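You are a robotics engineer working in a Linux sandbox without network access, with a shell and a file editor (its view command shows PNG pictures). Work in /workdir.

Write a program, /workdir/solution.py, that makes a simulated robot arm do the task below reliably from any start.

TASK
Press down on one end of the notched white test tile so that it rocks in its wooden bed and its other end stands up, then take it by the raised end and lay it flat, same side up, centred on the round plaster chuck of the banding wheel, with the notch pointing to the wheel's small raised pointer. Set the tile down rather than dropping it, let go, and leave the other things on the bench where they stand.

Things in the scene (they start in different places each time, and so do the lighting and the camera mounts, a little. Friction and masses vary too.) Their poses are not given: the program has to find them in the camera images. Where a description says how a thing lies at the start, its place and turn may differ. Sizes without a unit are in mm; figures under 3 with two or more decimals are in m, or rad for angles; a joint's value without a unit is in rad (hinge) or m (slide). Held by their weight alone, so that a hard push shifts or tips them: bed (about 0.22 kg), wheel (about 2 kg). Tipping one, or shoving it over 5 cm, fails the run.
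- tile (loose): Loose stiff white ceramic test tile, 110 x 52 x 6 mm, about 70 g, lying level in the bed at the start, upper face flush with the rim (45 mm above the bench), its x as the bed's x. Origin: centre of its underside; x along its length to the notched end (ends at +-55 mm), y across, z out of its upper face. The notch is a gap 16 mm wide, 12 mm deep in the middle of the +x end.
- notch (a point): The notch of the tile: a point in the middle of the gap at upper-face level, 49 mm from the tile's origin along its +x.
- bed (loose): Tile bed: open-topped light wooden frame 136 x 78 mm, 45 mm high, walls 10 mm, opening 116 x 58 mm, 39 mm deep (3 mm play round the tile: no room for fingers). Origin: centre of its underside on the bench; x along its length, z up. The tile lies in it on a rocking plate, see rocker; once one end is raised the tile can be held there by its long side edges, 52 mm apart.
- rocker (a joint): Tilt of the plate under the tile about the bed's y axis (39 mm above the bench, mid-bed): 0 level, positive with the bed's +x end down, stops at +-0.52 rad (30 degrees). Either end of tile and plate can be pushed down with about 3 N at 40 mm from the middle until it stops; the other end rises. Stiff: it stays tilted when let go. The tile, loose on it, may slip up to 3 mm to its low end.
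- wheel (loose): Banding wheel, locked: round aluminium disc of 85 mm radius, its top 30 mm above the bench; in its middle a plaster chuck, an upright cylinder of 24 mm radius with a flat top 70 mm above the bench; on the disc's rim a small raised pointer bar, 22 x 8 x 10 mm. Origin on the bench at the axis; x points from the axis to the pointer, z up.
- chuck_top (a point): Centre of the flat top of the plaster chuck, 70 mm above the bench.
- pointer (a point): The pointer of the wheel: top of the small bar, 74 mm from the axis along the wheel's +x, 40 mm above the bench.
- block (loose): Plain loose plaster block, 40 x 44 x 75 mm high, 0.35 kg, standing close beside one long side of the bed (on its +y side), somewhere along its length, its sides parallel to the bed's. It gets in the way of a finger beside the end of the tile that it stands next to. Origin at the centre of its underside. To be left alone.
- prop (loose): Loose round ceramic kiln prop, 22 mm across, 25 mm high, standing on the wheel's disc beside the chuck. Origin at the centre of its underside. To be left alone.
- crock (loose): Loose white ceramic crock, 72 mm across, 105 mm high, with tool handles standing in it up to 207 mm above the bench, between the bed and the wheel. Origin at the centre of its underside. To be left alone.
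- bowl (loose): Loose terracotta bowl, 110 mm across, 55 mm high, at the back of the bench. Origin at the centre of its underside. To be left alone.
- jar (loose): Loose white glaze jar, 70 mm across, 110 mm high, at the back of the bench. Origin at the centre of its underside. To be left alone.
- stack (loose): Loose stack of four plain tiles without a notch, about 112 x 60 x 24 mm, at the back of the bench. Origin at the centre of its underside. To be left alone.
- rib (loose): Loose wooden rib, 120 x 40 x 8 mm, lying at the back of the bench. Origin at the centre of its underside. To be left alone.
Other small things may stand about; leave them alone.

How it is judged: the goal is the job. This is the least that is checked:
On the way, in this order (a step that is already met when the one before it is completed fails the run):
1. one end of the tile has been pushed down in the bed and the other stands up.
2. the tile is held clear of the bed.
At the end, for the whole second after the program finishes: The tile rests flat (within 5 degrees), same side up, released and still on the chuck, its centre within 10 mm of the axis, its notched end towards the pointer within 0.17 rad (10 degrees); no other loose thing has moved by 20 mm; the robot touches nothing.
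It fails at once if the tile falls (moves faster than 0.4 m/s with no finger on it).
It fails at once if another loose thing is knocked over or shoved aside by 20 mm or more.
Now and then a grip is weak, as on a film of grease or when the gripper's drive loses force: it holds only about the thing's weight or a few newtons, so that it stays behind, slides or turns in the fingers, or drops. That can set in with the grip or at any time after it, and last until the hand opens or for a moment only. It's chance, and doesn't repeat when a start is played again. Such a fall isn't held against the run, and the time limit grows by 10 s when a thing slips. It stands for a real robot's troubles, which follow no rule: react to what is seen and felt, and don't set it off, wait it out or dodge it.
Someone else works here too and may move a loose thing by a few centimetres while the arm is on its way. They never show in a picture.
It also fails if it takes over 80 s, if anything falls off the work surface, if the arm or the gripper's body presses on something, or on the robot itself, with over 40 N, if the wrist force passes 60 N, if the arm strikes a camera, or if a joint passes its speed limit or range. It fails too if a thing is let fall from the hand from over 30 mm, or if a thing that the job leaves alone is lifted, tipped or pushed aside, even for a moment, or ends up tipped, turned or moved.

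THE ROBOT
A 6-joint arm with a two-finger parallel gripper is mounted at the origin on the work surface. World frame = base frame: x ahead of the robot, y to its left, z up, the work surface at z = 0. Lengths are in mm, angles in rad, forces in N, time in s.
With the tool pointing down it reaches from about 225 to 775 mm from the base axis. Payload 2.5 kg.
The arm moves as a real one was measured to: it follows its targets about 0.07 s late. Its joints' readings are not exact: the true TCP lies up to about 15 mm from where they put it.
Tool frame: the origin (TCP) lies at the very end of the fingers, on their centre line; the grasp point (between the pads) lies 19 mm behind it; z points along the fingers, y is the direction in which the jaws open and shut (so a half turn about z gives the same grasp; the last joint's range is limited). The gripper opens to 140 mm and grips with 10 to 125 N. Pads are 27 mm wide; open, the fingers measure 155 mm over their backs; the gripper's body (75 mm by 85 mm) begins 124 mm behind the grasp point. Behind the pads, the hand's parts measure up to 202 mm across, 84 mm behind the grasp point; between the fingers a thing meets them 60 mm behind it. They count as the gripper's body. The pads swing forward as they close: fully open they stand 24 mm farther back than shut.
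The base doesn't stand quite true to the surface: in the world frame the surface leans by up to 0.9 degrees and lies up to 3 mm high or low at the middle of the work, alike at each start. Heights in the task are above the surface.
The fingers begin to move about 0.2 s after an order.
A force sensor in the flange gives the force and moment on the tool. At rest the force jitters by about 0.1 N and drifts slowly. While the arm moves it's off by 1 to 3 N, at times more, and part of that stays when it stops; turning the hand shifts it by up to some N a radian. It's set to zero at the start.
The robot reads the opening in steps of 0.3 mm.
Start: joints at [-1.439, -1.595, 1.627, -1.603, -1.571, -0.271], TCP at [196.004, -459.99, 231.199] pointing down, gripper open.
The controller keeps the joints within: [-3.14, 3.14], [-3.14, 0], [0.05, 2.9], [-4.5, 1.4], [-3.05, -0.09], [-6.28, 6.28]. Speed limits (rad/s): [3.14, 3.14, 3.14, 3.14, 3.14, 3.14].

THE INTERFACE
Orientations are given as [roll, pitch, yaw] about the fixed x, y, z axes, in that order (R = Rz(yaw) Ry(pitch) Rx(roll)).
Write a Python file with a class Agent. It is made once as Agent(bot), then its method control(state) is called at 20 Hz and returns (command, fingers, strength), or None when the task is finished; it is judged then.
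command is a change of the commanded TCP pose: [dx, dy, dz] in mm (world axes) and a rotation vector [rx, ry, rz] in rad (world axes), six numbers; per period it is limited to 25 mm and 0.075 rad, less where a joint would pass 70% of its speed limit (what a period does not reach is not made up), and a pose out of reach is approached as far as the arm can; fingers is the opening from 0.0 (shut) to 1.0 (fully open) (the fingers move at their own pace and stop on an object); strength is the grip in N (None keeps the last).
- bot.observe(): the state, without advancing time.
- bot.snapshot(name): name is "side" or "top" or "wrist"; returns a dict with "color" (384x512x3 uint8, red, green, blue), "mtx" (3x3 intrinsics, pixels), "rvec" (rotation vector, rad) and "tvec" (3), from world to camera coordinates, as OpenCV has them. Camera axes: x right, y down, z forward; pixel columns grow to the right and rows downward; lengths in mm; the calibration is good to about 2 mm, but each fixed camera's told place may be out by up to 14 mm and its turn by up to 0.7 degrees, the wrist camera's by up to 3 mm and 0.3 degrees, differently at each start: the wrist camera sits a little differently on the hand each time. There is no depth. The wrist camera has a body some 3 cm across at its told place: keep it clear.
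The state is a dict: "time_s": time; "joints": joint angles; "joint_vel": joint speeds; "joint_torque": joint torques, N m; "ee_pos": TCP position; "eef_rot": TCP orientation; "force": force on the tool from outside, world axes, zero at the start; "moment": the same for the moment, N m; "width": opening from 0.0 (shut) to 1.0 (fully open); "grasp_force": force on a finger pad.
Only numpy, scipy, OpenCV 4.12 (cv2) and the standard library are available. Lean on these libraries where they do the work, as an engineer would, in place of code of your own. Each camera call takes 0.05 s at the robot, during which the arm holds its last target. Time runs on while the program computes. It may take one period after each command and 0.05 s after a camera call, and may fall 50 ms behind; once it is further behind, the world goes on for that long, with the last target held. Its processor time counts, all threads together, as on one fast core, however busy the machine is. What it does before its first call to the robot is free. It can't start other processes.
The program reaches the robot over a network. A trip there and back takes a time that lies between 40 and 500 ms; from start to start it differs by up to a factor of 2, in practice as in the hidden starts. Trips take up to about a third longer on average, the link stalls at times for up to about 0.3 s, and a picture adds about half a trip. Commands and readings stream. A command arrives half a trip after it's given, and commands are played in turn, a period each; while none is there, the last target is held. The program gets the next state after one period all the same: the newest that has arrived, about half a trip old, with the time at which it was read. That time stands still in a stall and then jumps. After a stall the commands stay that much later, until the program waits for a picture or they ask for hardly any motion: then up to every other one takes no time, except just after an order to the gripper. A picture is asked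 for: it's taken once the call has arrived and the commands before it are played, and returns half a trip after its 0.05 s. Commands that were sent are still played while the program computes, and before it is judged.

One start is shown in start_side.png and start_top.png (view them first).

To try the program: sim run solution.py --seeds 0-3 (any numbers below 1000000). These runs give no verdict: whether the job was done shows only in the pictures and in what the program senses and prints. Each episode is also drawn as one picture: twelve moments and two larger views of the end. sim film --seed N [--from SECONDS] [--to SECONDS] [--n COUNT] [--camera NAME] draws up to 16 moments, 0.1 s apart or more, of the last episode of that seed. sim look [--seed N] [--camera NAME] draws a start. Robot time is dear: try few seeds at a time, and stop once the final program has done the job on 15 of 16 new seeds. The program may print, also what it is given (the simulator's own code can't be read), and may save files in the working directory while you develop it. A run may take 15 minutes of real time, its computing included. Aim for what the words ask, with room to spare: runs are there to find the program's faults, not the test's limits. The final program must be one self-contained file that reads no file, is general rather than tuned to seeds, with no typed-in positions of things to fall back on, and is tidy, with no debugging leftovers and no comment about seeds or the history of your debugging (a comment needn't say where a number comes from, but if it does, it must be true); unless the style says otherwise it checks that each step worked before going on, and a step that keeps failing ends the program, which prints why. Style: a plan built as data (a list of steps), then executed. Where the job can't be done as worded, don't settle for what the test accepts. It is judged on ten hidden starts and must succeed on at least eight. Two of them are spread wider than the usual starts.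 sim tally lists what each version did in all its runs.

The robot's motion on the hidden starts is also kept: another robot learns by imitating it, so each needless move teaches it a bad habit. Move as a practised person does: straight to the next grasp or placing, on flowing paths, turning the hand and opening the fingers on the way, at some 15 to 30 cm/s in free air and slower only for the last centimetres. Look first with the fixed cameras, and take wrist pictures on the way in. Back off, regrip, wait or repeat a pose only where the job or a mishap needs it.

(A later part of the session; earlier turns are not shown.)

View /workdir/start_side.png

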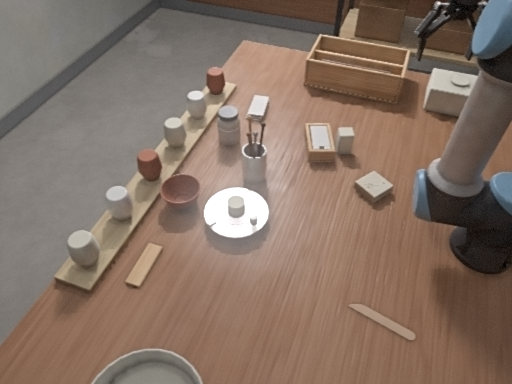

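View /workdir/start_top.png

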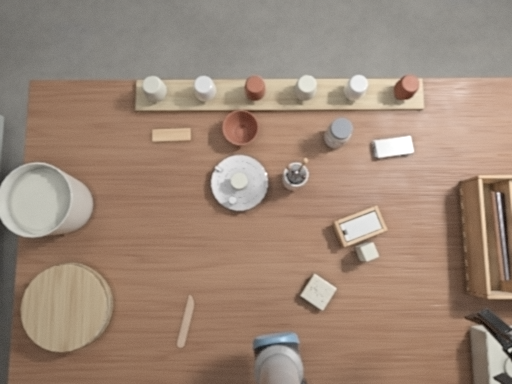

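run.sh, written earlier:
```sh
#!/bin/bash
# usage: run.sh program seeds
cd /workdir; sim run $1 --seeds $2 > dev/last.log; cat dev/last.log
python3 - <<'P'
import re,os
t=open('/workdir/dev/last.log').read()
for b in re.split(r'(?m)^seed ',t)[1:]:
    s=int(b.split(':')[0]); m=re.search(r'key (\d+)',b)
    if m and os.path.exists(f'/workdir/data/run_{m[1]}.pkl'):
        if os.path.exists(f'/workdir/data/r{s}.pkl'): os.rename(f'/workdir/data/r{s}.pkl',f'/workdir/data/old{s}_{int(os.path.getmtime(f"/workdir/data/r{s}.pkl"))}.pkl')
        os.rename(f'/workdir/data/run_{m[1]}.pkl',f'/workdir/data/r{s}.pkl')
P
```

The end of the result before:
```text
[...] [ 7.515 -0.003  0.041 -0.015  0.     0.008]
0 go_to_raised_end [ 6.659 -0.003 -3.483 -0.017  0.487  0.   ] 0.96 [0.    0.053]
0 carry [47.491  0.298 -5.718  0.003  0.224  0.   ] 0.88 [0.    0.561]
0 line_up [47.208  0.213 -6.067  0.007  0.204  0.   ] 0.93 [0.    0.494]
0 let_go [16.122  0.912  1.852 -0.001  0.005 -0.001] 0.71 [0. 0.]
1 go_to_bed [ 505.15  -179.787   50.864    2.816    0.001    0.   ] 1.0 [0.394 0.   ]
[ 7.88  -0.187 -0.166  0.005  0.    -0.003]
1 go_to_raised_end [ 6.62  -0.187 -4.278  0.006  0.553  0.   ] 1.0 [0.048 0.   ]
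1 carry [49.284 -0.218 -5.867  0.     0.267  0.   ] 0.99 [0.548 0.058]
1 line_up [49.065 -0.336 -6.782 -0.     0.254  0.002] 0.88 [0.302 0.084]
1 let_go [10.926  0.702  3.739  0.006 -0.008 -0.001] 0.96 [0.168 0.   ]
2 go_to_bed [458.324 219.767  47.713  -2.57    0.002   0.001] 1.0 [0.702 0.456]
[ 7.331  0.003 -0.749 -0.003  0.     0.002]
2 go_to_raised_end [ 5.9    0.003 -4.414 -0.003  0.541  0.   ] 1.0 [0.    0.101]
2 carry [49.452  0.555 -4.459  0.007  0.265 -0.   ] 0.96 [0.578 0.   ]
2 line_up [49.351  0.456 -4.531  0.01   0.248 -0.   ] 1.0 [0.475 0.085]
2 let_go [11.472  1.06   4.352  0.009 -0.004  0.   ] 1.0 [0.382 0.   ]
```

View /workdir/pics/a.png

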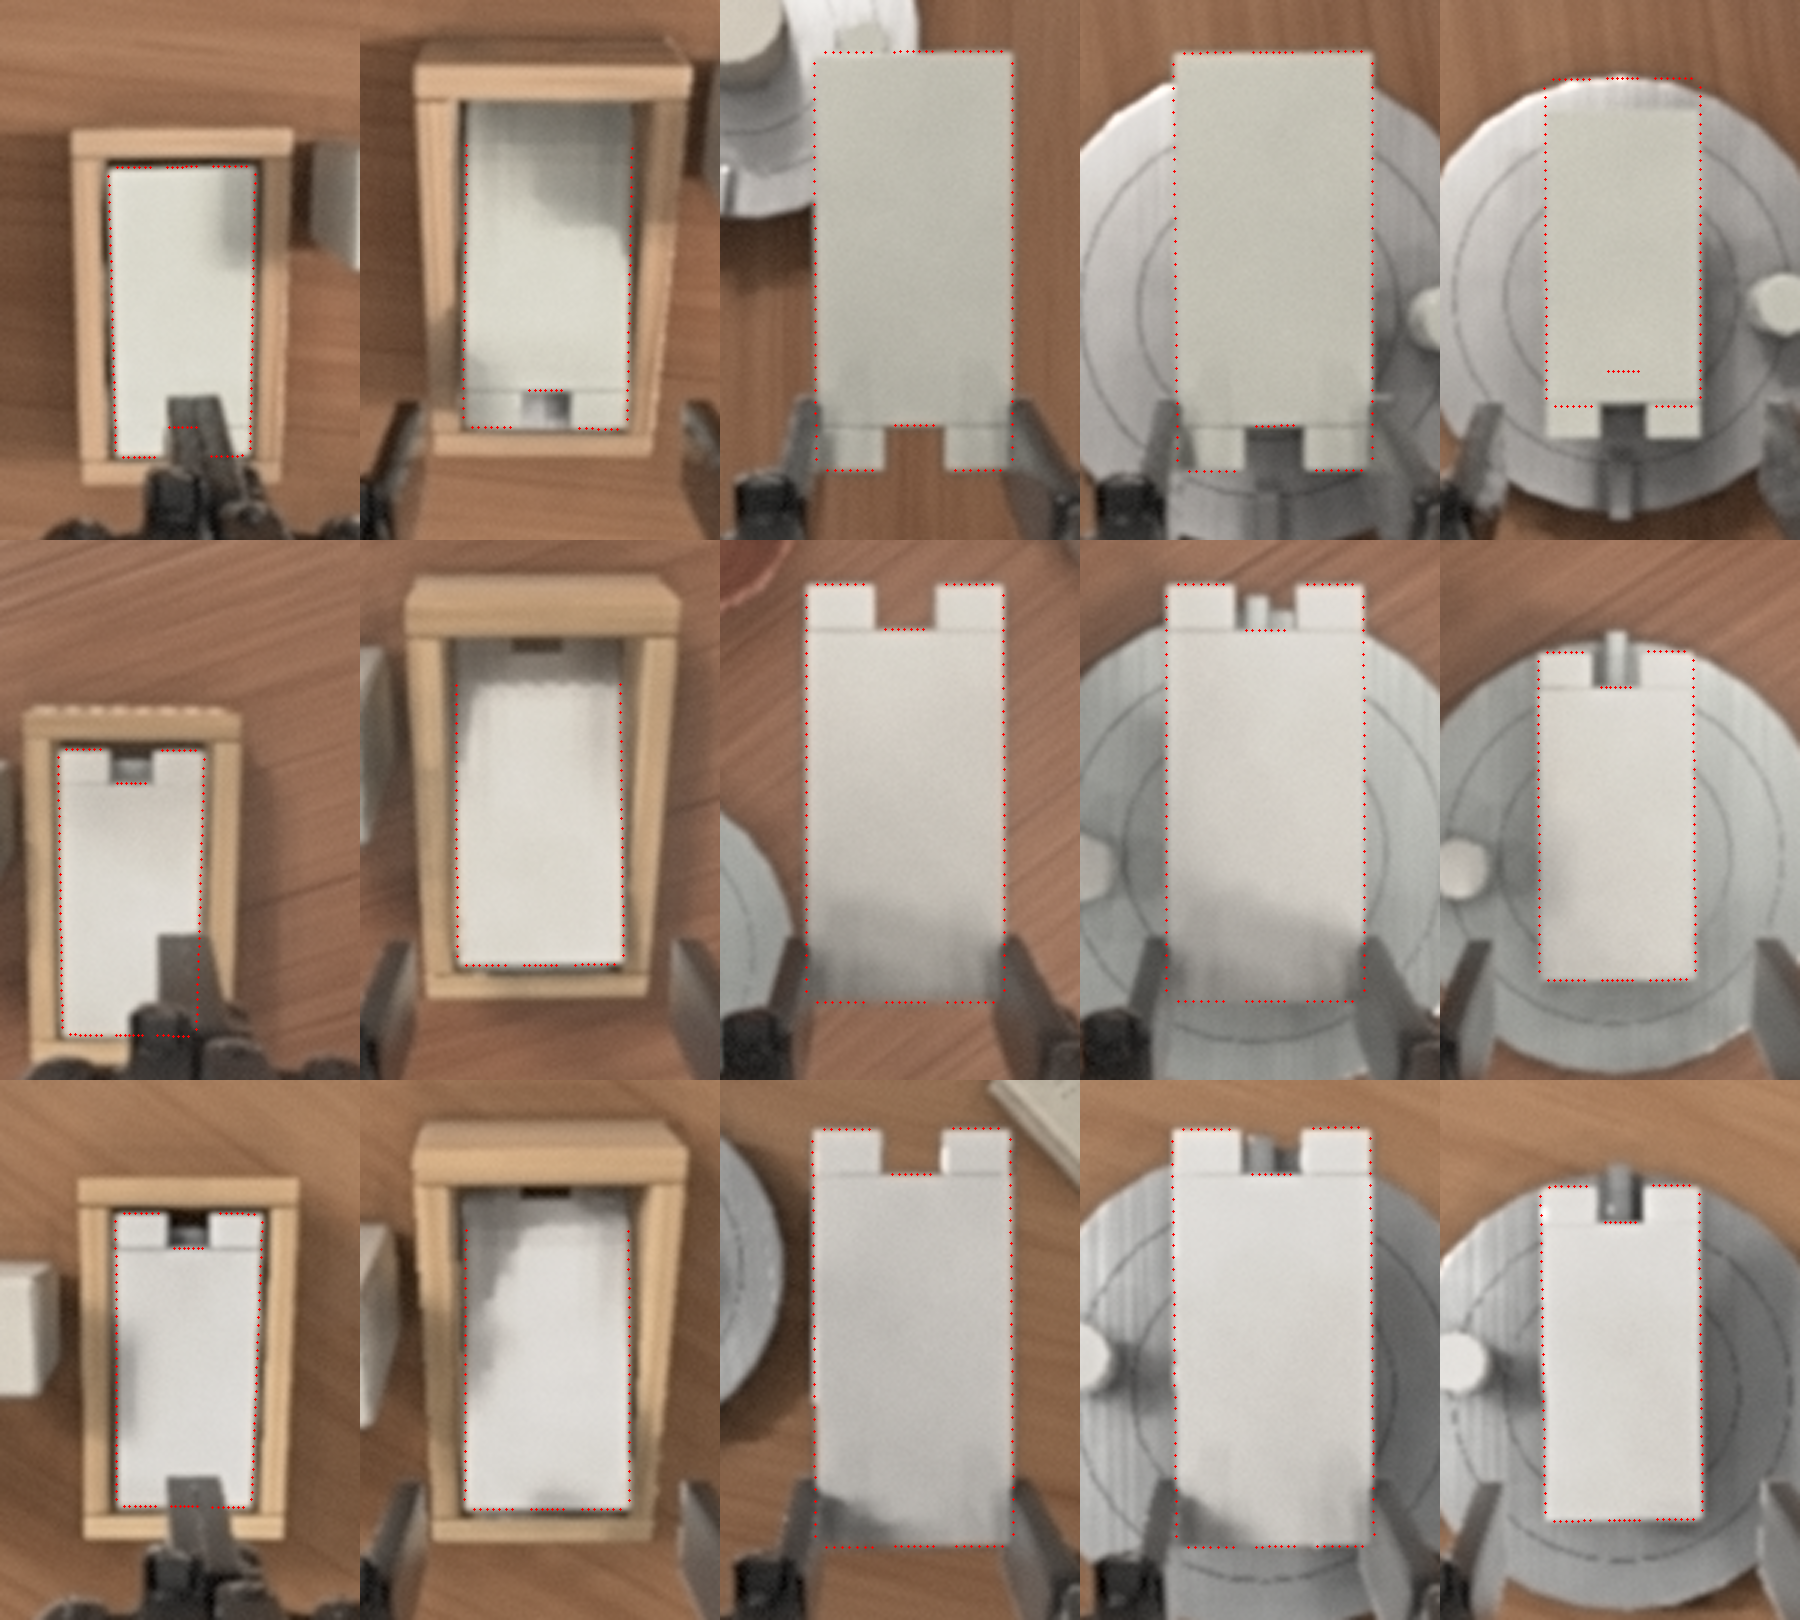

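```bash
cd /workdir/dev; python3 - <<'E'
s=open('part1.py').read()
a=s.index('    score = (np.sqrt(fall)'); b=s.index('def tile_guesses')
s=s[:a]+'''    scores = (np.tanh(fall / 40) * view.sees(apply(frame(pose), points))).sum(1)
    likely = (scores == ndimage.maximum_filter1d(scores, 7)) & (scores >= 0.6 * scores.max())
    fits = [fit_edges(view, outline, shifted(pose, slide), spread, (3, 2, 2), blueness, either_way)
            for slide in slides[likely][np.argsort(-scores[likely])[:3]]]
    return max(fits, key=lambda fit: fit.support)


'''+s[b:]
s=s.replace('''def find_block(''','''def search_tile(view, bench_z):
    """The tile wherever and however it lies in a picture, x towards the notch, or None.

    Every long straight line in the picture is tried as one of its long edges.
    """
    lines = cv2.createLineSegmentDetector().detect(blueness(view.image).astype(np.uint8))[0]
    if lines is None:
        return None
    guesses = []
    for z in bench_z + np.array([0.0, 35.0, 70.0]):
        for start, end in view.on_plane(lines.reshape(-1, 2, 2), z + TILE_THICKNESS):
            if not 55 < np.linalg.norm(end - start) < 140:
                continue
            line = np.r_[(start + end)[:2] / 2, z, np.arctan2(*(end - start)[1::-1]), 0, 0]
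            for guess in (shifted(line, y=side * TILE_HALF_WIDTH) for side in (1, -1)):
                if (view.mean(whiteness, guess, (-30, 30), (-18, 18), TILE_THICKNESS) > 0.7
                        and all(np.linalg.norm((guess - other)[:3]) > 8 for other in guesses)):
                    guesses.append(guess)
    spread, fits = (15, 15, 15, 0.2, 0.2, 0.1), []
    for guess in guesses:
        pose, support = fit_tile(view, tile_outline(0), guess, spread, 5, either_way=True)
        notch = notch_contrast(view, pose)
        if support > 0.55 and notch.max() > 0.08:
            pose = shifted(pose, yaw=np.pi * notch.argmax())
            fits.append(fit_edges(view, tile_outline(1), pose, spread, (3, 2), either_way=True))
    best = max(fits, key=lambda fit: fit.support, default=Fit(None, 0.0))
    return best.pose if best.support > 0.7 else None


def find_block(''')
s=s.replace('''    def pixels(self''','''    def on_plane(self, uv, z):
        """The points at height z that pixels show."""
        rays = np.insert(uv, 2, 1, axis=-1) @ np.linalg.inv(self.mtx).T @ self.extrinsic[:3, :3]
        return self.centre + rays * (z - self.centre[2]) / rays[..., 2:]

    def pixels(self''')
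open('part1.py','w').write(s)
E
cat > t6.py <<'E'
from lib import *
import time
for s in (0,1,2):
    log,sh=run(s)
    x=[x for x in sh if x[0]=='line_up'][0]; iw,ih,h=views(x); m=x[4]; o=tile_outline(int(m['notch']))
    held=fit_tile(ih,o,m['held'],(3,1,3,.01,.05,.01),5,True).pose
    ih.hide(apply(frame(held),TILE_CORNERS)); iw.hidden=ih.hidden
    w=fit_disc(iw,m['wheel'],5,(8,4,2)).pose
    L=[(st['ee_pos'][2],st['force'][2],p) for t,st,p,_ in log if t in('set_down','let_go')]
    k=next(i for i,l in enumerate(L) if l[1]>4); print([np.round(l[:2],1) for l in L[k-1:k+3]])
    p=L[k][2].copy(); p[2]=L[k][0]+L[k][1]/17
    print(s,'tile z at contact - chuck',apply(frame(p)@frame(held),[[-35,0,0],[12,0,0]])[:,2]-w[2]-70)
    x=[x for x in sh if x[0]=='let_go'][0]; iw,ih,h=views(x); m=x[4]
    goal=m['wheel']+[0,0,70,0 if m['notch']>0 else np.pi,0,0]; f=fit_tile(iw,o,goal,(5,5,5,.1,.02,.02),6,True); print(relative(f.pose,goal),f.support)
    t=time.process_time(); r=search_tile(iw,10); print('search',None if r is None else relative(r,goal),time.process_time()-t)
    x=[x for x in sh if x[0]=='go_to_bed'][0]; iw,ih,h=views(x); t=time.process_time(); print('search bed',search_tile(iw,10),time.process_time()-t)
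    t=time.process_time(); print('search top',search_tile(View.of(sh[0][2]),0),time.process_time()-t)
    x=[x for x in sh if x[0]=='carry'][0]; iw,ih,h=views(x); m=x[4];ih.hide(apply(frame(held),TILE_CORNERS)); iw.hidden=ih.hidden
    w=find_wheel(iw,m['wheel'][:2],(110,110),10,10).pose; e=pointer_evidence(iw,w); k=e.argmax(); print(e.max(),np.roll(e,-k)[15:-15].max())
    top=View.of(sh[0][2]); end=View.of(sh[-1][2])
E
python3 t6.py
```

```text
[array([79.7, -1.7]), array([78. ,  6.5]), array([77.6, 12.2]), array([77.5, 13.3])]
0 tile z at contact - chuck [2.091 3.329]
[ 5.434  0.948  2.646 -0.002 -0.    -0.004] 0.8571428571428571
search [ -20.968 -277.43   -35.498   -2.628    0.024   -0.005] 0.19987336199999994
search bed [514.719 305.466  48.528  -3.032   0.023   0.011] 0.0950297200000001
search top [521.552 309.425  30.936   3.246  -0.035  -0.016] 1.1919572879999998
0.2634818 0.018434882
[array([71.7,  3.1]), array([71.1,  9.8]), array([71. , 11.6]), array([70.8, 13.5])]
1 tile z at contact - chuck [1.815 2.844]
[10.926  0.702  3.739  0.006 -0.008 -0.001] 0.9642857142857143
search [10.86   0.631  3.453  0.006 -0.038 -0.015] 0.12405452899999991
search bed [ 505.234 -179.861   50.799    2.815    0.011    0.005] 0.24513490000000004
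search top [ 493.252 -162.761    5.459    2.829    0.061   -0.025] 1.9472812720000001
0.25159958 0.049725108
[array([76.7, -0.7]), array([74.7, 17. ]), array([73.6, 33.2]), array([73.3, 32.5])]
2 tile z at contact - chuck [3.402 3.079]
[11.472  1.06   4.352  0.009 -0.004  0.   ] 1.0
search [11.431  1.064  4.21   0.01  -0.013  0.01 ] 0.15576172799999988
search bed [458.362 219.654  47.549   3.713   0.006   0.041] 0.12424592899999976
search top [151.815  29.207  19.299   4.876  -0.017   0.3  ] 1.0383646940000002
0.33664355 0.05366579
```

```bash
cd /workdir/dev; cat > t7.py <<'E'
from lib import *
log,sh=run(0)
x=[x for x in sh if x[0]=='let_go'][0]; iw,ih,h=views(x); r=search_tile(iw,10)
cv2.imwrite('../pics/a.png',draw(iw,apply(frame(r),tile_outline(1)[:,0]),(0,384,0,512),2))
E
python3 t7.py
```

View /workdir/pics/a.png

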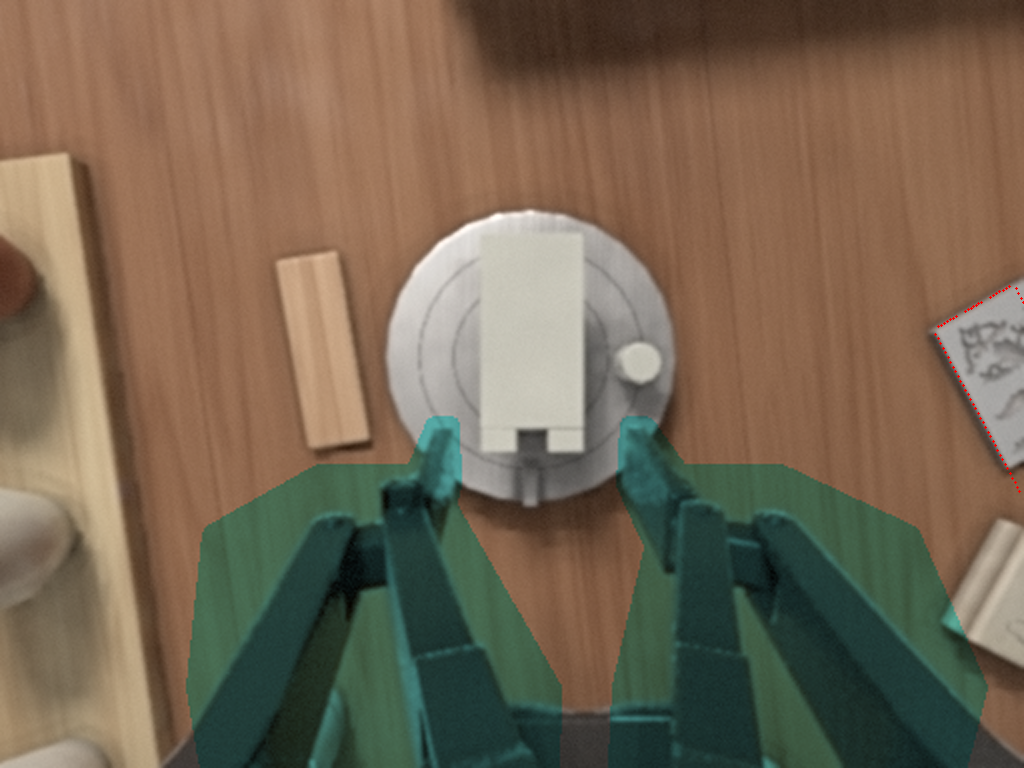

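```bash
cd /workdir/dev; python3 - <<'E'
s=open('part1.py').read()
s=s.replace("""        if support > 0.55 and notch.max() > 0.08:""","""        in_sight = view.sees(apply(frame(pose), tile_outline(0)[:, 0])).mean()
        if support > 0.55 and notch.max() > 0.08 and in_sight > 0.85:""")
s=s.replace("DISC_EDGES = circle(DISC_RADIUS, DISC_Z)","DISC_EDGES = circle(DISC_RADIUS - 0.8, DISC_Z)     # the rim shows a little smaller than its stated size")
open('part1.py','w').write(s)
E
cat > part3.py <<'E'


# ---------------------------------------------------------------- the job

GRIP_FORCE, PIVOT_FORCE = 40.0, 10.0
TILE_WIDTH, READY_OPENING = 2 * TILE_HALF_WIDTH, 70.0
PRESS_X, GRASP_X = 39.0, -40.0      # along the tile
SLIDE = 7.0                         # how far the tilted tile slides down to the bed's wall
HOVER_HEIGHT = 25.0
FREE_Z = 140.0                      # above the bench: clear of all but the crock
MAX_FAILURES = 3

Step = namedtuple("Step", "name action")
Grasp = namedtuple("Grasp", "hand tile notch")


class Setback(Exception):
    """A step did not work. The remedy names the plan to go on with; without one the program ends."""

    def __init__(self, reason, remedy=None):
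        super().__init__(reason)
        self.remedy = remedy


def press_stroke(tilt):
    """How far the shut fingers go down to tilt the tile, which bears on the pads' inner edge."""
    return (PRESS_X - PAD_HALF_WIDTH) * np.tan(tilt) - TILE_THICKNESS * (1 / np.cos(tilt) - 1)


class Agent:
    def __init__(self, bot):
        self.bot = bot
        self.state = None
        self.pose = None                # commanded pose of the hand
        self.opening, self.strength = FULL_OPENING, GRIP_FORCE
        self.told_mount = None          # hand to wrist camera, as the robot tells it
        self.mount = None               # the same, corrected on the fingertips
        self.lens = None                # the wrist camera's intrinsics
        self.overview = None            # the first picture from above
        self.bench_z = 0.0              # height of the bench in the arm's readings
        self.bed = self.tile = self.wheel = self.crock = None
        self.block = None               # in the bed's frame
        self.notch = self.bed_notch = 1
        self.pointer_evidence = None
        self.viewpoints = []            # where the pointer has been looked for in vain
        self.grasp = None
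        self.held = None                # the tile's pose in the hand
        self.last_held_at = None        # the hand's pose when the tile was last felt in it
        self.grip_is_weak = False
        self.carry_route = None
        self.plans = self.build_plans()
        self.commands = self.execute(self.plans["job"])

    def build_plans(self):
        """The job as a list of steps, and the plans that take over after a setback."""
        survey = Step("look over the bench", self.survey)
        rock = [Step("go to the bed", self.go_to_bed),
                Step("press one end down", self.press)]
        raised_end = Step("go to the raised end", self.go_to_raised_end)
        take = Step("take the tile", self.take)
        carry = Step("carry it to the wheel", self.carry)
        place = [Step("line up over the chuck", self.line_up),
                 Step("set the tile down", self.set_down),
                 Step("let go", self.let_go)]
        fetch = [Step("look for the tile", self.find_tile),
                 Step("go to the tile", self.go_to_tile)]
        return {"job": [survey, *rock, raised_end, take, carry, *place],
                "rock": [*rock, raised_end, take, carry, *place],
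                "retake": [raised_end, take, carry, *place],
                "regrip": [take, carry, *place],
                "carry on": [Step("check the hold", self.check_hold), carry, *place],
                "place": place,
                "fetch": [*fetch, take, carry, *place],
                "put down": [Step("lay the tile on the bench", self.lay_on_bench), *fetch, take, carry, *place]}

    def execute(self, plan):
        steps, failures = list(plan), Counter()
        while steps:
            step = steps.pop(0)
            try:
                yield from step.action()
            except Setback as setback:
                failures[step.name, str(setback)] += 1
                if setback.remedy is None or failures[step.name, str(setback)] >= MAX_FAILURES:
                    print(f"Giving up at '{step.name}': {setback}.")
                    return
                print(f"Setback at '{step.name}': {setback}.")
                steps = list(self.plans[setback.remedy])
        print("The tile lies on the chuck.")

    def control(self, state):
        self.state = state
        return next(self.commands, None)

    # ------------------------------------------------------------ sensing

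    @property
    def width(self):
        return self.state["width"] * FULL_OPENING

    def read_pose(self):
        """The hand's pose in the newest reading."""
        roll, pitch, yaw = self.state["eef_rot"]
        joints = self.state["joints"]
        return pose_of(frame([*self.state["ee_pos"], yaw, pitch, roll + np.pi]), joints[0] - joints[5])

    def hand_view(self, image, opening):
        """A wrist picture with the hand frame as its world, and the fingers masked."""
        view = View(image, self.lens, self.mount)
        for part in finger_parts(opening):
            view.hide(part)
        return view

    def look(self):
        """Take a wrist picture. Returns it twice: in the world frame and in the hand frame."""
        told = View.of(self.bot.snapshot("wrist"))
        self.state = self.bot.observe()
        hand = np.linalg.inv(told.extrinsic) @ self.told_mount
        if np.linalg.norm(hand[:3, 3] - self.pose[:3]) > 5:
            self.pose = pose_of(hand, self.pose[3])
        in_hand = self.hand_view(told.image, self.width)
        in_world = View(told.image, self.lens, self.mount @ np.linalg.inv(hand))
        in_world.hidden = in_hand.hidden
        return in_world, in_hand

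    def look_past_tile(self):
        """Take a wrist picture, measure how the tile sits in the hand, and mask it."""
        view, in_hand = self.look()
        self.feel_tile()
        outline, spread = tile_outline(self.notch), (3, 1, 3, 0.01, 0.05, 0.01)
        fit = fit_tile(in_hand, outline, self.held, spread, 5, either_way=True)
        if fit.support < 0.7:
            fits = [fit_tile(in_hand, outline, swung(self.held, angle), spread, 5, either_way=True)
                    for angle in np.arange(0.15, 1.1, 0.15)]
            fit = max([fit, *fits], key=lambda fit: fit.support)
        self.note("held", fit.pose, fit.support, fit.pose - self.held)
        if fit.support < 0.55 or fit.pose[4] > 0.75:
            raise Setback("the tile has swung down in the fingers", "put down")
        self.held = fit.pose
        in_hand.hide(apply(frame(self.held), TILE_CORNERS))
        return view

    def feel_tile(self):
        if self.width < TILE_WIDTH - 10:
            near_grasp = np.linalg.norm((self.last_held_at - self.grasp.hand)[:2]) < 20
            from_bed = np.linalg.norm((self.grasp.tile - self.bed)[:2]) < 20
            raise Setback("the tile has slipped out of the fingers",
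                          "retake" if near_grasp and from_bed else "fetch")
        self.last_held_at = self.read_pose()

    def feel_grip(self):
        """Notice a lost tile, and a grip that has just gone weak and may have let it turn."""
        self.feel_tile()
        was_weak, self.grip_is_weak = self.grip_is_weak, self.state["grasp_force"] < 0.3 * GRIP_FORCE
        if self.grip_is_weak and not was_weak:
            raise Setback("the grip has gone weak", "carry on")

    # ------------------------------------------------------------ moving

    def command(self, pose):
        turn = Rotation.from_matrix(frame(pose)[:3, :3] @ frame(self.pose)[:3, :3].T).as_rotvec()
        change, self.pose = np.r_[pose[:3] - self.pose[:3], turn], pose
        return change, self.opening / FULL_OPENING, self.strength

    def follow(self, waypoints, watch=None, **profile):
        """Move along waypoints, calling watch each period. If it raises a setback, brake first."""
        poses = timed(waypoints, **profile)
        for index, pose in enumerate(poses):
            try:
                if watch:
                    watch()
            except Setback:
                for at in index - 1 + np.cumsum((0.8, 0.6, 0.4, 0.2)):
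                    yield self.command(np.array([np.interp(at, range(len(poses)), c) for c in poses.T]))
                raise
            yield self.command(pose)

    def wait_for(self, condition, seconds):
        """Stand until the readings meet a condition; returns whether they did in time."""
        deadline = self.state["time_s"] + seconds
        while not condition():
            if self.state["time_s"] > deadline:
                return False
            yield self.command(self.pose)
        return True

    def open_fingers(self):
        self.opening = READY_OPENING
        if not (yield from self.wait_for(lambda: self.width > TILE_WIDTH + 6, 2.0)):
            raise Setback("the fingers do not open")

    def upwards(self, pose):
        """Waypoints from a pose straight up into free air."""
        rise = self.bench_z + FREE_Z - pose[2]
        return [pose, raised(pose, rise)] if rise > 10 else [pose]

    def route(self, head, tail, points):
        """A clear route, turning the hand the shorter way round if the wrist allows it."""
        for goal in nearest_turns(tail[0], head[-1][3]):
            wound = [pose + goal - tail[0] for pose in tail]
            waypoints = reachable(wound) and clear_route(head, wound, points, np.r_[self.crock, self.bench_z])
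            if waypoints:
                return waypoints
        return None

    def travel(self, goal, points, **options):
        """Move to a pose: directly if it is close by, else through free air."""
        close = length([self.pose * [1, 1, 0, 1, 1, 1], nearest_turns(goal, self.pose[3])[0] * [1, 1, 0, 1, 1, 1]]) < 25
        head, tail = ([self.pose], [goal]) if close else (self.upwards(self.pose), self.upwards(goal)[::-1])
        waypoints = self.route(head, tail, points)
        if waypoints is None:
            raise Setback("there is no clear way within the arm's reach")
        yield from self.follow(waypoints, **options)

    # ------------------------------------------------------------ planning

    def tile_goal(self, notch):
        return self.wheel + [0, 0, CHUCK_Z, 0 if notch > 0 else np.pi, 0, 0]

    def place_pose(self, held, notch):
        return pose_of(frame(self.tile_goal(notch)) @ np.linalg.inv(frame(held)), self.pose[3])

    def room(self, poses, points, doubt=0.0):
        return crock_clearance(poses, points, np.r_[self.crock, self.bench_z], doubt)

    def relief(self, points):
        """Height of whatever lies under points: block, chuck, bed, disc or bench."""
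        in_bed = apply(np.linalg.inv(frame(self.bed)), points)[:, :2]
        radius = np.linalg.norm(points[:, :2] - self.wheel[:2], axis=1)
        return np.select(
            [(abs(in_bed - self.block[:2]) < (22, 24)).all(1), radius < 25,
             (abs(in_bed) < (70, 41)).all(1), radius < DISC_RADIUS + 2],
            [self.bench_z + BLOCK_Z, self.wheel[2] + CHUCK_Z,
             self.bed[2] + RIM_Z - PIVOT_Z + 1, self.wheel[2] + DISC_Z], self.bench_z)

    def choose_grasp(self, tile, notch):
        """The best grasp on the tile's side edges: by its raised end, or anywhere if it lies level.

        The hand's lean shares the tile's tilt between grasping and placing, unless the crock or
        the arm's reach ask for another share.
        """
        ends = [(tile, notch), (shifted(tile, yaw=np.pi), -notch)]
        if abs(tile[4]) < 0.15:
            options = [(*end, x, 0.0) for end in ends for x in (0.0, GRASP_X / 2, GRASP_X)]
        else:
            end = ends[int(tile[4] < 0)]
            options = [(*end, GRASP_X, skew) for skew in np.linspace(0, -end[0][4], 7)]
        footprint = box((-PAD_HALF_WIDTH, 0, PAD_HALF_WIDTH), (-43, -35, -27, 27, 35, 43), (0,))
        points, grasps = hand_points(READY_OPENING), []
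        for tile, notch, x, skew in options:
            tips = shifted(tile, x, 0, -max(1.5 + PAD_HALF_WIDTH * abs(np.sin(skew)), 3.0), pitch=skew)
            corners = apply(frame(tips), footprint)
            tips = raised(tips, max((self.relief(corners) + 1.5 - corners[:, 2]).max(), 0))
            bite = TILE_THICKNESS - relative(tips, tile)[2]
            hand = nearest_turns(shifted(tips, z=-pad_setback(TILE_WIDTH)), self.pose[3])[0]
            place = self.place_pose(relative(tile, hand), notch)
            poses = np.array([hand, raised(hand, 90), place, raised(place, 70)])
            room, bend = self.room(poses, points), joint_angles(poses)[:, 2].min()
            merit = (min(room, 35) + 200 * min(bend, 0.55) + 2 * min(bite, 6) - 40 * abs(skew + tile[4] / 2)
                     - abs(x) / 10 - 3 * abs(hand[3] - self.pose[3]))
            if bite > 3.5:
                grasps.append((merit, Grasp(hand, tile, notch)))
        if not grasps:
            raise Setback("there is no room for the fingers beside the tile")
        return max(grasps, key=lambda grasp: grasp[0])[1]

    def wheel_viewpoints(self, place):
        """Poses near the placing pose from which the pointer shows beside the held tile."""
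        view = self.hand_view(np.zeros((384, 512, 3)), TILE_WIDTH)
        view.hide(apply(frame(self.held), TILE_CORNERS))
        pointer = apply(frame(self.wheel), box((50, 74, 98), (-24, 0, 24), (POINTER_Z,)))
        poses = np.array([place + [radius * np.cos(a), radius * np.sin(a), height, 0, 0, 0] for height, radius, a
                          in product((95, 140, 185), (80, 115, 150), np.radians(range(0, 360, 20)))])
        good = view.sees(apply(np.linalg.inv(frame(poses)), pointer)).all(1) & (joint_angles(poses)[:, 2] > 0.45)
        for tried in self.viewpoints:
            good &= np.linalg.norm(poses[:, :2] - tried[:2], axis=1) > 120
        return poses[good]

    def plan_carry(self):
        """The shortest route up and on to a viewpoint that lies on the way in to the chuck."""
        head = self.upwards(self.pose)
        place, points = self.place_pose(self.held, self.notch), hand_points(TILE_WIDTH, self.held)
        nearest = {}
        for pose in sorted(self.wheel_viewpoints(place), key=lambda pose: length([head[-1], pose, place])):
            if pose[2] not in nearest and self.room(pose, points, 30) >= CROCK_MARGIN:
                nearest[pose[2]] = pose
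        routes = [(self.route(head, [pose], points), self.route([pose], [raised(place, 70)], points))
                  for pose in nearest.values()]
        routes = [(length(there) + length(onward), there) for there, onward in routes if there and onward]
        if not routes:
            raise Setback("there is no clear way to the wheel within the arm's reach")
        return min(routes, key=lambda route: route[0])[1]

    def free_spot(self):
        """The nearest place on the bench with room to lay the tile down."""
        area = Map(self.overview, (490, 0), (280, 480), 20.0, greyness)
        xy = area.points[..., :2]
        free = (area.values < 0.5) & (np.linalg.norm(xy - self.bed[:2], axis=-1) > 85)
        room = ndimage.distance_transform_edt(np.pad(free, 1))[1:-1, 1:-1] * Map.CELL
        room = np.minimum(room, np.linalg.norm(xy - self.crock, axis=-1) - 90)
        merit = 10 * np.minimum(room, 110) - np.linalg.norm(xy - self.pose[:2], axis=-1)
        merit[abs(np.linalg.norm(xy, axis=-1) - 500) > 130] = -np.inf
        return xy[np.unravel_index(merit.argmax(), merit.shape)]

    # ------------------------------------------------------------ steps of the job

    def survey(self):
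        """Find bed, wheel and crock from above, and the wrist camera's true mount from the open pads."""
        self.pose = self.read_pose()
        top, wrist = (View.of(self.bot.snapshot(name)) for name in ("top", "wrist"))
        self.lens, self.told_mount = wrist.mtx, wrist.extrinsic @ frame(self.pose)
        pads = fit_edges(View(wrist.image, self.lens, self.told_mount), OPEN_PAD_EDGES, np.zeros(6),
                         (3, 3, 3, FIXED, FIXED, FIXED), (6, 3, 2), lambda colors: -colors[..., 0])
        self.mount = self.told_mount @ frame(pads.pose) if pads.support > 0.6 else self.told_mount
        self.note("pads", pads.pose[:3], pads.support)

        workspace = (520, 0), (300, 520)
        bed, wheel = find_bed(top, *workspace), find_wheel(top, *workspace, 0.0, FIXED)
        if bed is None or wheel.support < 0.5:
            raise Setback("the bed or the wheel is not to be seen", "job")
        self.crock = find_crock(top, bed, wheel.pose)
        if self.crock is None:
            raise Setback("the crock is not to be seen", "job")
        self.overview, self.wheel = top, wheel.pose
        self.pointer_evidence = 0.7 * pointer_evidence(top, self.wheel)
        self.wheel[3] = BEARINGS[self.pointer_evidence.argmax()]
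        self.bed_notch = 1 if find_block(top, bed)[0][0] > 0 else -1
        self.bed = bed if self.bed_notch > 0 else shifted(bed, yaw=np.pi)
        self.bench_z = 10.0     # not known yet: err on the high side
        yield from ()

    def go_to_bed(self):
        """Come in over the bed with the fingers shutting, and find tile and block in a wrist picture."""
        self.opening = 0.0
        yield from self.travel(shifted(self.bed, x=-20, z=105), hand_points(READY_OPENING))
        view, _ = self.look()
        fits = []
        for guess in tile_guesses(view, self.bed[:2], (80, 80), self.bed[2], 2):
            guess[3] = self.pose[3] + wrap(2 * (guess[3] - self.pose[3])) / 2
            fits.append(fit_tile(view, tile_outline(self.bed_notch), guess, (10, 10, 10, 0.2, 0.01, 0.01), 10))
        bed, support = max(fits, key=lambda fit: fit.support)
        self.note("bed", bed, support, bed - self.bed)
        if support < 0.6:
            raise Setback("the tile is not to be seen in its bed", "rock")
        self.bed = np.r_[bed[:4], 0, 0]
        self.bench_z = self.wheel[2] = bed[2] - PIVOT_Z
        self.block, clarity = find_block(view, self.bed)
        self.note("block", self.block, clarity, self.bed_notch)
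        if self.block[0] < -15 and clarity > 0.4:
            self.bed, self.bed_notch = shifted(self.bed, yaw=np.pi), -self.bed_notch
            raise Setback("the block stands beside the end that was to rise", "rock")

    def press(self):
        """Push the end beside the block down to its stop, reckoning the stroke from first touch."""
        if not (yield from self.wait_for(lambda: self.width < 3, 2.0)):
            raise Setback("the fingers do not shut", "rock")
        face = shifted(self.bed, x=PRESS_X, z=TILE_THICKNESS)
        yield from self.follow([self.pose, raised(face, 35), raised(face, 5)], gentle_end=True, end_speed=35)
        stroke, touch_z = press_stroke(FULL_TILT) + 0.8, None
        free_z, free_force = self.state["ee_pos"][2], self.state["force"][2]
        for _ in range(round(3.0 / PERIOD)):
            z = self.state["ee_pos"][2]
            if touch_z is None and self.state["grasp_force"] > 0.8:
                touch_z = np.clip(np.clip(face[2], z + 0.3, max(free_z, z + 0.3)), face[2] - 3, face[2] + 3)
            free_z = z
            to_go = self.pose[2] - (face[2] + 3 if touch_z is None else touch_z) + stroke
            if self.state["force"][2] > free_force + 20 or (touch_z is not None and to_go < 0.05):
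                break
            yield self.command(raised(self.pose, -np.clip(to_go, 0, 1.5)))
        self.note("touch", touch_z, face[2], self.pose[2])
        if touch_z is None:
            raise Setback("the fingers did not meet the tile", "retake")
        self.bed[2] = touch_z - TILE_THICKNESS

    def go_to_raised_end(self):
        """Rise out of the bed, open on the way, and check in a picture that the other end stands up."""
        rim_z = self.bed[2] + RIM_Z - PIVOT_Z
        expected = shifted(shifted(self.bed, pitch=FULL_TILT), x=SLIDE)

        def open_when_out():
            if self.pose[2] > rim_z + 5:
                self.opening = READY_OPENING

        viewpoint = shifted(self.choose_grasp(expected, self.bed_notch).hand, z=45)
        if self.pose[2] < rim_z:
            yield from self.follow([self.pose, raised(self.pose, 55), viewpoint], watch=open_when_out)
        else:
            yield from self.travel(viewpoint, hand_points(READY_OPENING), watch=open_when_out)
        view, _ = self.look()
        outline = tile_outline(self.bed_notch)
        tile, support = fit_tile(view, outline[outline[:, 0, 0] < 30], expected, (2, 2, 1, 0.05, 0.04, FIXED), 5)
        self.note("tilted", relative(tile, expected), support)
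        slide, side, height, _, tilt, _ = relative(tile, expected)
        if support < 0.7 or not -SLIDE - 3 < slide < 4 or abs(side) > 5 or abs(height) > 3 or tilt < -0.1:
            self.last_held_at = self.pose
            raise Setback("the tile's end does not stand up in the bed", "fetch")
        self.grasp = self.choose_grasp(tile, self.bed_notch)

    def take(self):
        """Close on the tile's side edges, and check the opening and the grip."""
        hand, tile, self.notch = self.grasp
        yield from self.open_fingers()
        if length([self.pose, hand]) > 25:
            yield from self.follow([self.pose, shifted(hand, z=20), hand], gentle_end=True)
        self.opening, self.strength = 0.0, GRIP_FORCE
        yield self.command(self.pose)
        self.held, self.last_held_at, self.grip_is_weak = relative(tile, hand), hand, False
        self.carry_route = self.plan_carry()
        if not (yield from self.wait_for(
                lambda: self.state["grasp_force"] > 0.6 * GRIP_FORCE and abs(self.width - TILE_WIDTH) < 5, 1.5)):
            on_tile = abs(self.width - TILE_WIDTH) < 5
            yield from self.open_fingers()
            raise Setback("the grip is not firm", "regrip" if on_tile else "fetch")

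    def carry(self):
        """Lift the tile out, carry it past the crock, and find wheel and pointer in a picture."""
        yield from self.follow(self.carry_route, watch=self.feel_grip, gentle_start=True)
        view = self.look_past_tile()
        wheel, support = find_wheel(view, self.wheel[:2], (110, 110), self.wheel[2], 10)
        if support < 0.5:
            self.viewpoints.append(self.pose)
            raise Setback("the wheel is not to be seen", "carry on")
        view.hide(np.r_[self.crock, self.bench_z] + box((-55, 55), (-55, 55), (CROCK_RIM_Z, CROCK_TOP_Z)))
        evidence = pointer_evidence(view, wheel)
        self.pointer_evidence = self.pointer_evidence + evidence
        best = self.pointer_evidence.argmax()
        wheel[3] = pointer_bearing(view, wheel, BEARINGS[best])
        self.note("wheel", wheel, support, wheel - self.wheel, evidence.max(), evidence[best], np.roll(evidence, -best)[15:-15].max())
        self.wheel = wheel
        if evidence[best] < 0.06:
            self.viewpoints.append(self.pose)
            raise Setback("the pointer is not to be seen", "carry on")

    def line_up(self):
        """Come down to just above the chuck and measure tile and wheel once more."""
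        hover = raised(self.place_pose(self.held, self.notch), HOVER_HEIGHT)
        yield from self.travel(hover, hand_points(TILE_WIDTH, self.held), watch=self.feel_grip)
        view = self.look_past_tile()
        wheel, support = fit_disc(view, self.wheel, 5, (8, 4, 2))
        self.note("wheel2", wheel, support, wheel - self.wheel)
        if support < 0.6 or np.linalg.norm((wheel - self.wheel)[:2]) > 8:
            raise Setback("the wheel has moved", "carry on")
        self.wheel = wheel

    def set_down(self):
        """Lower the tile, the last millimetres never far ahead of the readings, until it bears."""
        place = self.place_pose(self.held, self.notch)
        near_z = place[2] + 2.5
        unloaded = [self.state["force"][2]]

        def watch():
            self.feel_tile()
            if self.state["ee_pos"][2] > near_z:
                unloaded.append(self.state["force"][2])

        yield from self.follow([self.pose, raised(place, 10), raised(place, 2.5)], watch=watch, gentle_end=True)
        for _ in range(round(6.0 / PERIOD)):
            watch()
            z, load = self.state["ee_pos"][2], self.state["force"][2] - np.median(unloaded[-12:])
            if load > 3.0 and z < near_z + 3:
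                self.note("laid", z - place[2], self.pose[2] - place[2], load)
                return
            if z < place[2] - 4:
                break
            yield self.command(raised(self.pose, -np.clip(self.pose[2] - min(z, near_z) + 1.5, 0, 0.5)))
        if not self.grip_is_weak and self.state["grasp_force"] > 0.3 * GRIP_FORCE:
            raise Setback("the tile does not come to bear on the chuck", "place")

    def let_go(self):
        """Open, draw the hand up, and check in a picture how the tile lies."""
        yield from self.open_fingers()
        yield from self.follow([self.pose, raised(self.pose, 65)], gentle_start=True)
        view, _ = self.look()
        tile, support = fit_tile(view, tile_outline(self.notch), self.tile_goal(self.notch),
                                 (5, 5, 2, 0.1, 0.02, 0.02), 6, either_way=True)
        view.hide(apply(frame(tile), TILE_CORNERS))
        self.wheel = fit_disc(view, self.wheel, 2, (4, 2)).pose
        error = relative(tile, self.tile_goal(self.notch))
        self.note("final", error, support)
        if support < 0.5 or np.hypot(*error[:2]) > 6 or abs(error[3]) > 0.1:
            raise Setback("the tile does not lie true on the chuck", "fetch")

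    # ------------------------------------------------------------ steps after a mishap

    def check_hold(self):
        """See how the tile sits in the fingers, and plan the way on from here."""
        self.look_past_tile()
        self.carry_route = self.plan_carry()
        yield from ()

    def lay_on_bench(self):
        """Stand the hanging tile on its lower end on the bench and let it pivot down flat in a light grip."""
        span = TILE_HALF_LENGTH - relative(np.zeros(6), self.held)[0]
        foot = np.r_[self.free_spot(), self.bench_z, self.pose[3], 0, 0]
        arc = [shifted(foot, TILE_HALF_LENGTH - span * np.cos(slope), 0, span * np.sin(slope) - 6 - 2 * np.sin(slope),
                       pitch=-0.4 * slope / (np.pi / 2)) for slope in np.linspace(np.pi / 2, 0.13, 9)]
        hanging = swung(self.held, np.pi / 2 - self.held[4])
        yield from self.travel(raised(arc[0], 25), hand_points(TILE_WIDTH, hanging), watch=self.feel_tile)
        self.strength = PIVOT_FORCE
        arc = [nearest_turns(pose, self.pose[3])[0] for pose in arc]
        yield from self.follow([self.pose, *arc], watch=self.feel_tile, speed=70, gentle_end=True)
        yield from self.open_fingers()
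        self.last_held_at = self.pose
        yield from self.follow(self.upwards(self.pose), gentle_start=True)

    def find_tile(self):
        """Look for the tile from here, then from above the place where it was last held."""
        yield from self.open_fingers()
        x, y, _, yaw, _, _ = self.last_held_at
        above = np.array([x, y, self.bench_z + 230, yaw, 0, 0])
        viewpoints = [pose for pose in (shifted(above, x=-40), shifted(above, x=-160)) if reachable(pose)]
        for viewpoint in [None, *viewpoints]:
            if viewpoint is not None:
                yield from self.travel(viewpoint, hand_points(READY_OPENING))
            self.tile = search_tile(self.look()[0], self.bench_z)
            self.note("search", self.tile)
            if self.tile is not None:
                break
        else:
            raise Setback("the tile is nowhere to be seen")
        in_bed = relative(self.tile, self.bed)
        if np.all(abs(in_bed[:3]) < (12, 8, 12)) and abs(in_bed[4]) < 0.25:
            self.bed_notch = 1 if abs(in_bed[3]) < np.pi / 2 else -1
            raise Setback("the tile lies level in its bed", "rock")
        self.tile = self.settled(self.tile, 10)

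    def settled(self, tile, tolerance):
        """A tile that is seen to lie nearly flat on the bench is taken to lie flat on it."""
        if tile[2] < self.bench_z + tolerance and np.all(abs(tile[4:]) < 0.15):
            self.bench_z = tile[2]
            return np.r_[tile[:4], 0, 0]
        return tile

    def go_to_tile(self):
        """Come down over the tile and measure it from close by."""
        hand, tile, notch = self.choose_grasp(self.tile, 1)
        viewpoint = shifted(hand, x=-20, z=max(45, self.bench_z + 90 - hand[2]))
        yield from self.travel(viewpoint, hand_points(READY_OPENING))
        view, _ = self.look()
        tile, support = fit_tile(view, tile_outline(notch), tile, (8, 8, 8, 0.1, 0.1, 0.05), 8, either_way=True)
        self.note("tile", tile, support, self.bench_z)
        if support < 0.6:
            self.last_held_at = hand
            raise Setback("the tile is not where it was seen", "fetch")
        self.grasp = self.choose_grasp(self.settled(tile, 6), notch)

    def note(self, *what):
        pass
E
python3 - <<'E'
s=open('part1.py').read()
s=s.replace('''def raised(pose''','''def relative(pose, origin):
    return pose_of(np.linalg.inv(frame(origin)) @ frame(pose))


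def swung(held, angle):
    """The pose in the hand of a held tile that has turned about the line between the pads."""
    hinge = [0, 0, 10, 0, 0, 0]
    return pose_of(frame(hinge) @ frame([0, 0, 0, 0, angle, 0]) @ frame(held - hinge))


def raised(pose''')
open('part1.py','w').write(s)
s=open('part2.py').read()
s=s.replace("def timed(waypoints, blend, gentle_start","def timed(waypoints, speed=CRUISE, gentle_start").replace("curve(waypoints, blend, 1.0)","curve(waypoints, 1.0)").replace("axis=1) / CRUISE","axis=1) / speed")
s=s.replace("def curve(waypoints, blend, spacing)","def curve(waypoints, spacing)").replace("min(blend /","min(BLEND /").replace("curve(waypoints, WIDE_BLEND, 15.0)","curve(waypoints, 15.0)").replace("WIDE_BLEND, TIGHT_BLEND, CROCK_MARGIN = 90.0, 30.0, 15.0","BLEND, CROCK_MARGIN = 90.0, 15.0")
open('part2.py','w').write(s)
E
cat > mk.sh <<'E'
cd /workdir/dev; cat part1.py part2.py part3.py wrap.py > dbg.py
E
sh mk.sh; ./run.sh dev/dbg.py 3-6
```

```text
seed 3: ran (14.2 s, 0.12 s of it while the program computed)
  peaks (forces smoothed over 0.04 s; joint_speed as a share of its limit): {'wrist_N': 9.69, 'joint_speed': 0.57}
  printed:
    0.00 pads [ 0.915 -1.203  3.184] 1.0
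    2.37 bed [ 563.657 -335.804   52.369    0.514   -0.003   -0.001] 1.0 [-1.011  9.453 13.369 -0.006 -0.003 -0.001]
    2.37 block [ 8.866 75.172 36.   ] 0.694 1
    3.82 touch 58.369 58.369 43.883
    4.90 tilted [ 1.293 -0.092  0.946 -0.012 -0.002  0.007] 0.947
    9.00 held [41.026  0.252 -4.497  0.002  0.283 -0.001] 0.945 [ 1.09   0.252 -1.272  0.002  0.024 -0.001]
    9.00 wheel [451.857 202.819   5.46    4.132  -0.      0.   ] 1.0 [ 5.846  6.879 -7.909 -0.057 -0.    -0.   ] 0.225 0.225 0.02
    10.58 held [40.929  0.263 -5.338  0.003  0.266 -0.001] 0.978 [-0.097  0.011 -0.841  0.001 -0.017  0.   ]
    10.58 wheel2 [451.34  205.074   7.61    4.132   0.      0.   ] 1.0 [-0.517  2.255  2.15  -0.     0.     0.   ]
    11.48 laid -0.466 -1.632 3.837
    12.67 final [ 0.008  0.156 -1.522 -0.005  0.008 -0.001] 1.0
    The tile lies on the chuck.
    key 51414 survey 0.0, go_to_bed 0.0, press 2.4, go_to_raised_end 3.8, take 4.9, carry 5.8, line_up 9.0, set_down 10.6, let_go 11.5
seed 4: ran (15.6 s, 0.12 s of it while the program computed)
  peaks (forces smoothed over 0.04 s; joint_speed as a share of its limit): {'wrist_N': 9.1, 'joint_speed': 0.41}
  printed:
    0.00 pads [ 1.345 -1.323 -0.443] 1.0
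    4.33 bed [512.676 342.499  48.438  -2.634   0.      0.   ] 1.0 [11.618  0.544  9.438 -6.268  0.     0.   ]
    4.33 block [27.351 78.228 36.   ] 0.618 1
    5.81 touch 53.976 54.438 39.49
    6.93 tilted [ 1.322  0.014 -0.011  0.006  0.01  -0.004] 0.987
    10.44 held [40.126  0.042 -5.207 -0.004  0.286 -0.001] 0.957 [ 0.128  0.042 -1.532 -0.004  0.021 -0.001]
    10.44 wheel [ 511.63  -184.429   11.936    4.237   -0.      -0.   ] 0.956 [18.008 -7.09   2.498  0.1   -0.    -0.   ] 0.197 0.197 0.033
    11.90 held [40.157  0.075 -5.495 -0.006  0.282  0.   ] 0.802 [ 0.031  0.033 -0.288 -0.001 -0.004  0.001]
    11.90 wheel2 [ 510.202 -184.827   10.995    4.237   -0.      -0.   ] 0.95 [-1.428 -0.398 -0.941  0.    -0.     0.   ]
    12.81 laid -0.096 -1.146 3.266
    14.06 final [-0.256  0.22  -0.119 -0.004  0.009  0.   ] 1.0
    The tile lies on the chuck.
    key 62846 survey 0.0, go_to_bed 0.0, press 4.3, go_to_raised_end 5.8, take 6.9, carry 7.9, line_up 10.4, set_down 11.9, let_go 12.8
seed 5: ran (14.3 s, 0.13 s of it while the program computed)
  peaks (forces smoothed over 0.04 s; joint_speed as a share of its limit): {'wrist_N': 12.84, 'joint_speed': 0.55}
  printed:
    0.00 pads [ 2.973 -1.678  1.51 ] 0.972
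    2.45 bed [ 471.089 -242.254   51.228   -1.352   -0.004   -0.001] 1.0 [ 6.025 -5.626 12.228 -6.277 -0.004 -0.001]
    2.45 block [40.796 77.23  36.   ] 0.739 1
    3.95 touch 57.598 57.228 43.112
    5.12 tilted [ 0.224 -0.332 -0.579 -0.008 -0.024  0.005] 0.92
    8.99 held [39.524  0.219 -6.099  0.01   0.232 -0.002] 0.978 [-0.706  0.219 -2.106  0.01  -0.016 -0.002]
    8.99 wheel [446.848 357.984   5.094   3.416  -0.      0.   ] 0.965 [ 4.315 -0.449 -7.134 -0.039 -0.    -0.   ] 0.287 0.287 0.029
    10.46 held [39.392  0.262 -6.993  0.011  0.22  -0.002] 0.989 [-0.132  0.044 -0.894  0.001 -0.012 -0.   ]
    10.46 wheel2 [446.098 360.071   6.071   3.416  -0.      0.   ] 0.946 [-0.75   2.087  0.976  0.     0.     0.   ]
    11.47 laid -0.594 -1.934 4.354
    12.73 final [-0.446  0.191 -0.475  0.007  0.013 -0.002] 1.0
    The tile lies on the chuck.
    key 58709 survey 0.0, go_to_bed 0.0, press 2.5, go_to_raised_end 4.0, take 5.1, carry 6.1, line_up 9.0, set_down 10.5, let_go 11.5
seed 6: ran (17.0 s, 0.12 s of it while the program computed)
  peaks (forces smoothed over 0.04 s; joint_speed as a share of its limit): {'wrist_N': 11.96, 'joint_speed': 0.51}
  printed:
    0.00 pads [ 0.889 -2.17   4.443] 1.0
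    4.51 bed [606.955 313.585  47.608  -0.797  -0.002  -0.   ] 1.0 [ 9.487  5.117  8.608 -6.288 -0.002 -0.   ]
    4.51 block [43.032 78.149 36.   ] 0.67 1
    6.02 touch 54.675 53.608 40.188
    7.16 tilted [ 1.946 -0.761 -0.655  0.008 -0.021 -0.005] 0.947
    11.45 held [39.784 -0.324 -6.765  0.007  0.23   0.001] 0.9 [-0.653 -0.324 -1.912  0.007 -0.019  0.001]
    11.45 wheel [ 518.414 -158.936   10.582    0.999   -0.       0.   ] 1.0 [ 4.417 -0.16   1.974 -0.031  0.     0.   ] 0.079 0.079 0.014
    12.78 held [40.074 -0.218 -6.867  0.001  0.262  0.   ] 0.956 [ 0.291  0.107 -0.102 -0.006  0.031 -0.   ]
    12.78 wheel2 [ 518.007 -159.112    9.533    0.999    0.      -0.   ] 0.904 [-0.406 -0.176 -1.049  0.     0.    -0.   ]
    13.93 laid -1.209 -2.451 5.275
    15.40 final [-0.621 -0.548  0.041  0.005  0.017 -0.002] 1.0
    The tile lies on the chuck.
    key 30269 survey 0.0, go_to_bed 0.0, press 4.5, go_to_raised_end 6.0, take 7.2, carry 8.2, line_up 11.4, set_down 12.8, let_go 13.9
seed 3 drawn, picture: /workdir/pics/film_25_3.png
seed 4 drawn, picture: /workdir/pics/film_25_4.png
seed 5 drawn, picture: /workdir/pics/film_25_5.png
seed 6 drawn, picture: /workdir/pics/film_25_6.png
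4 run
```

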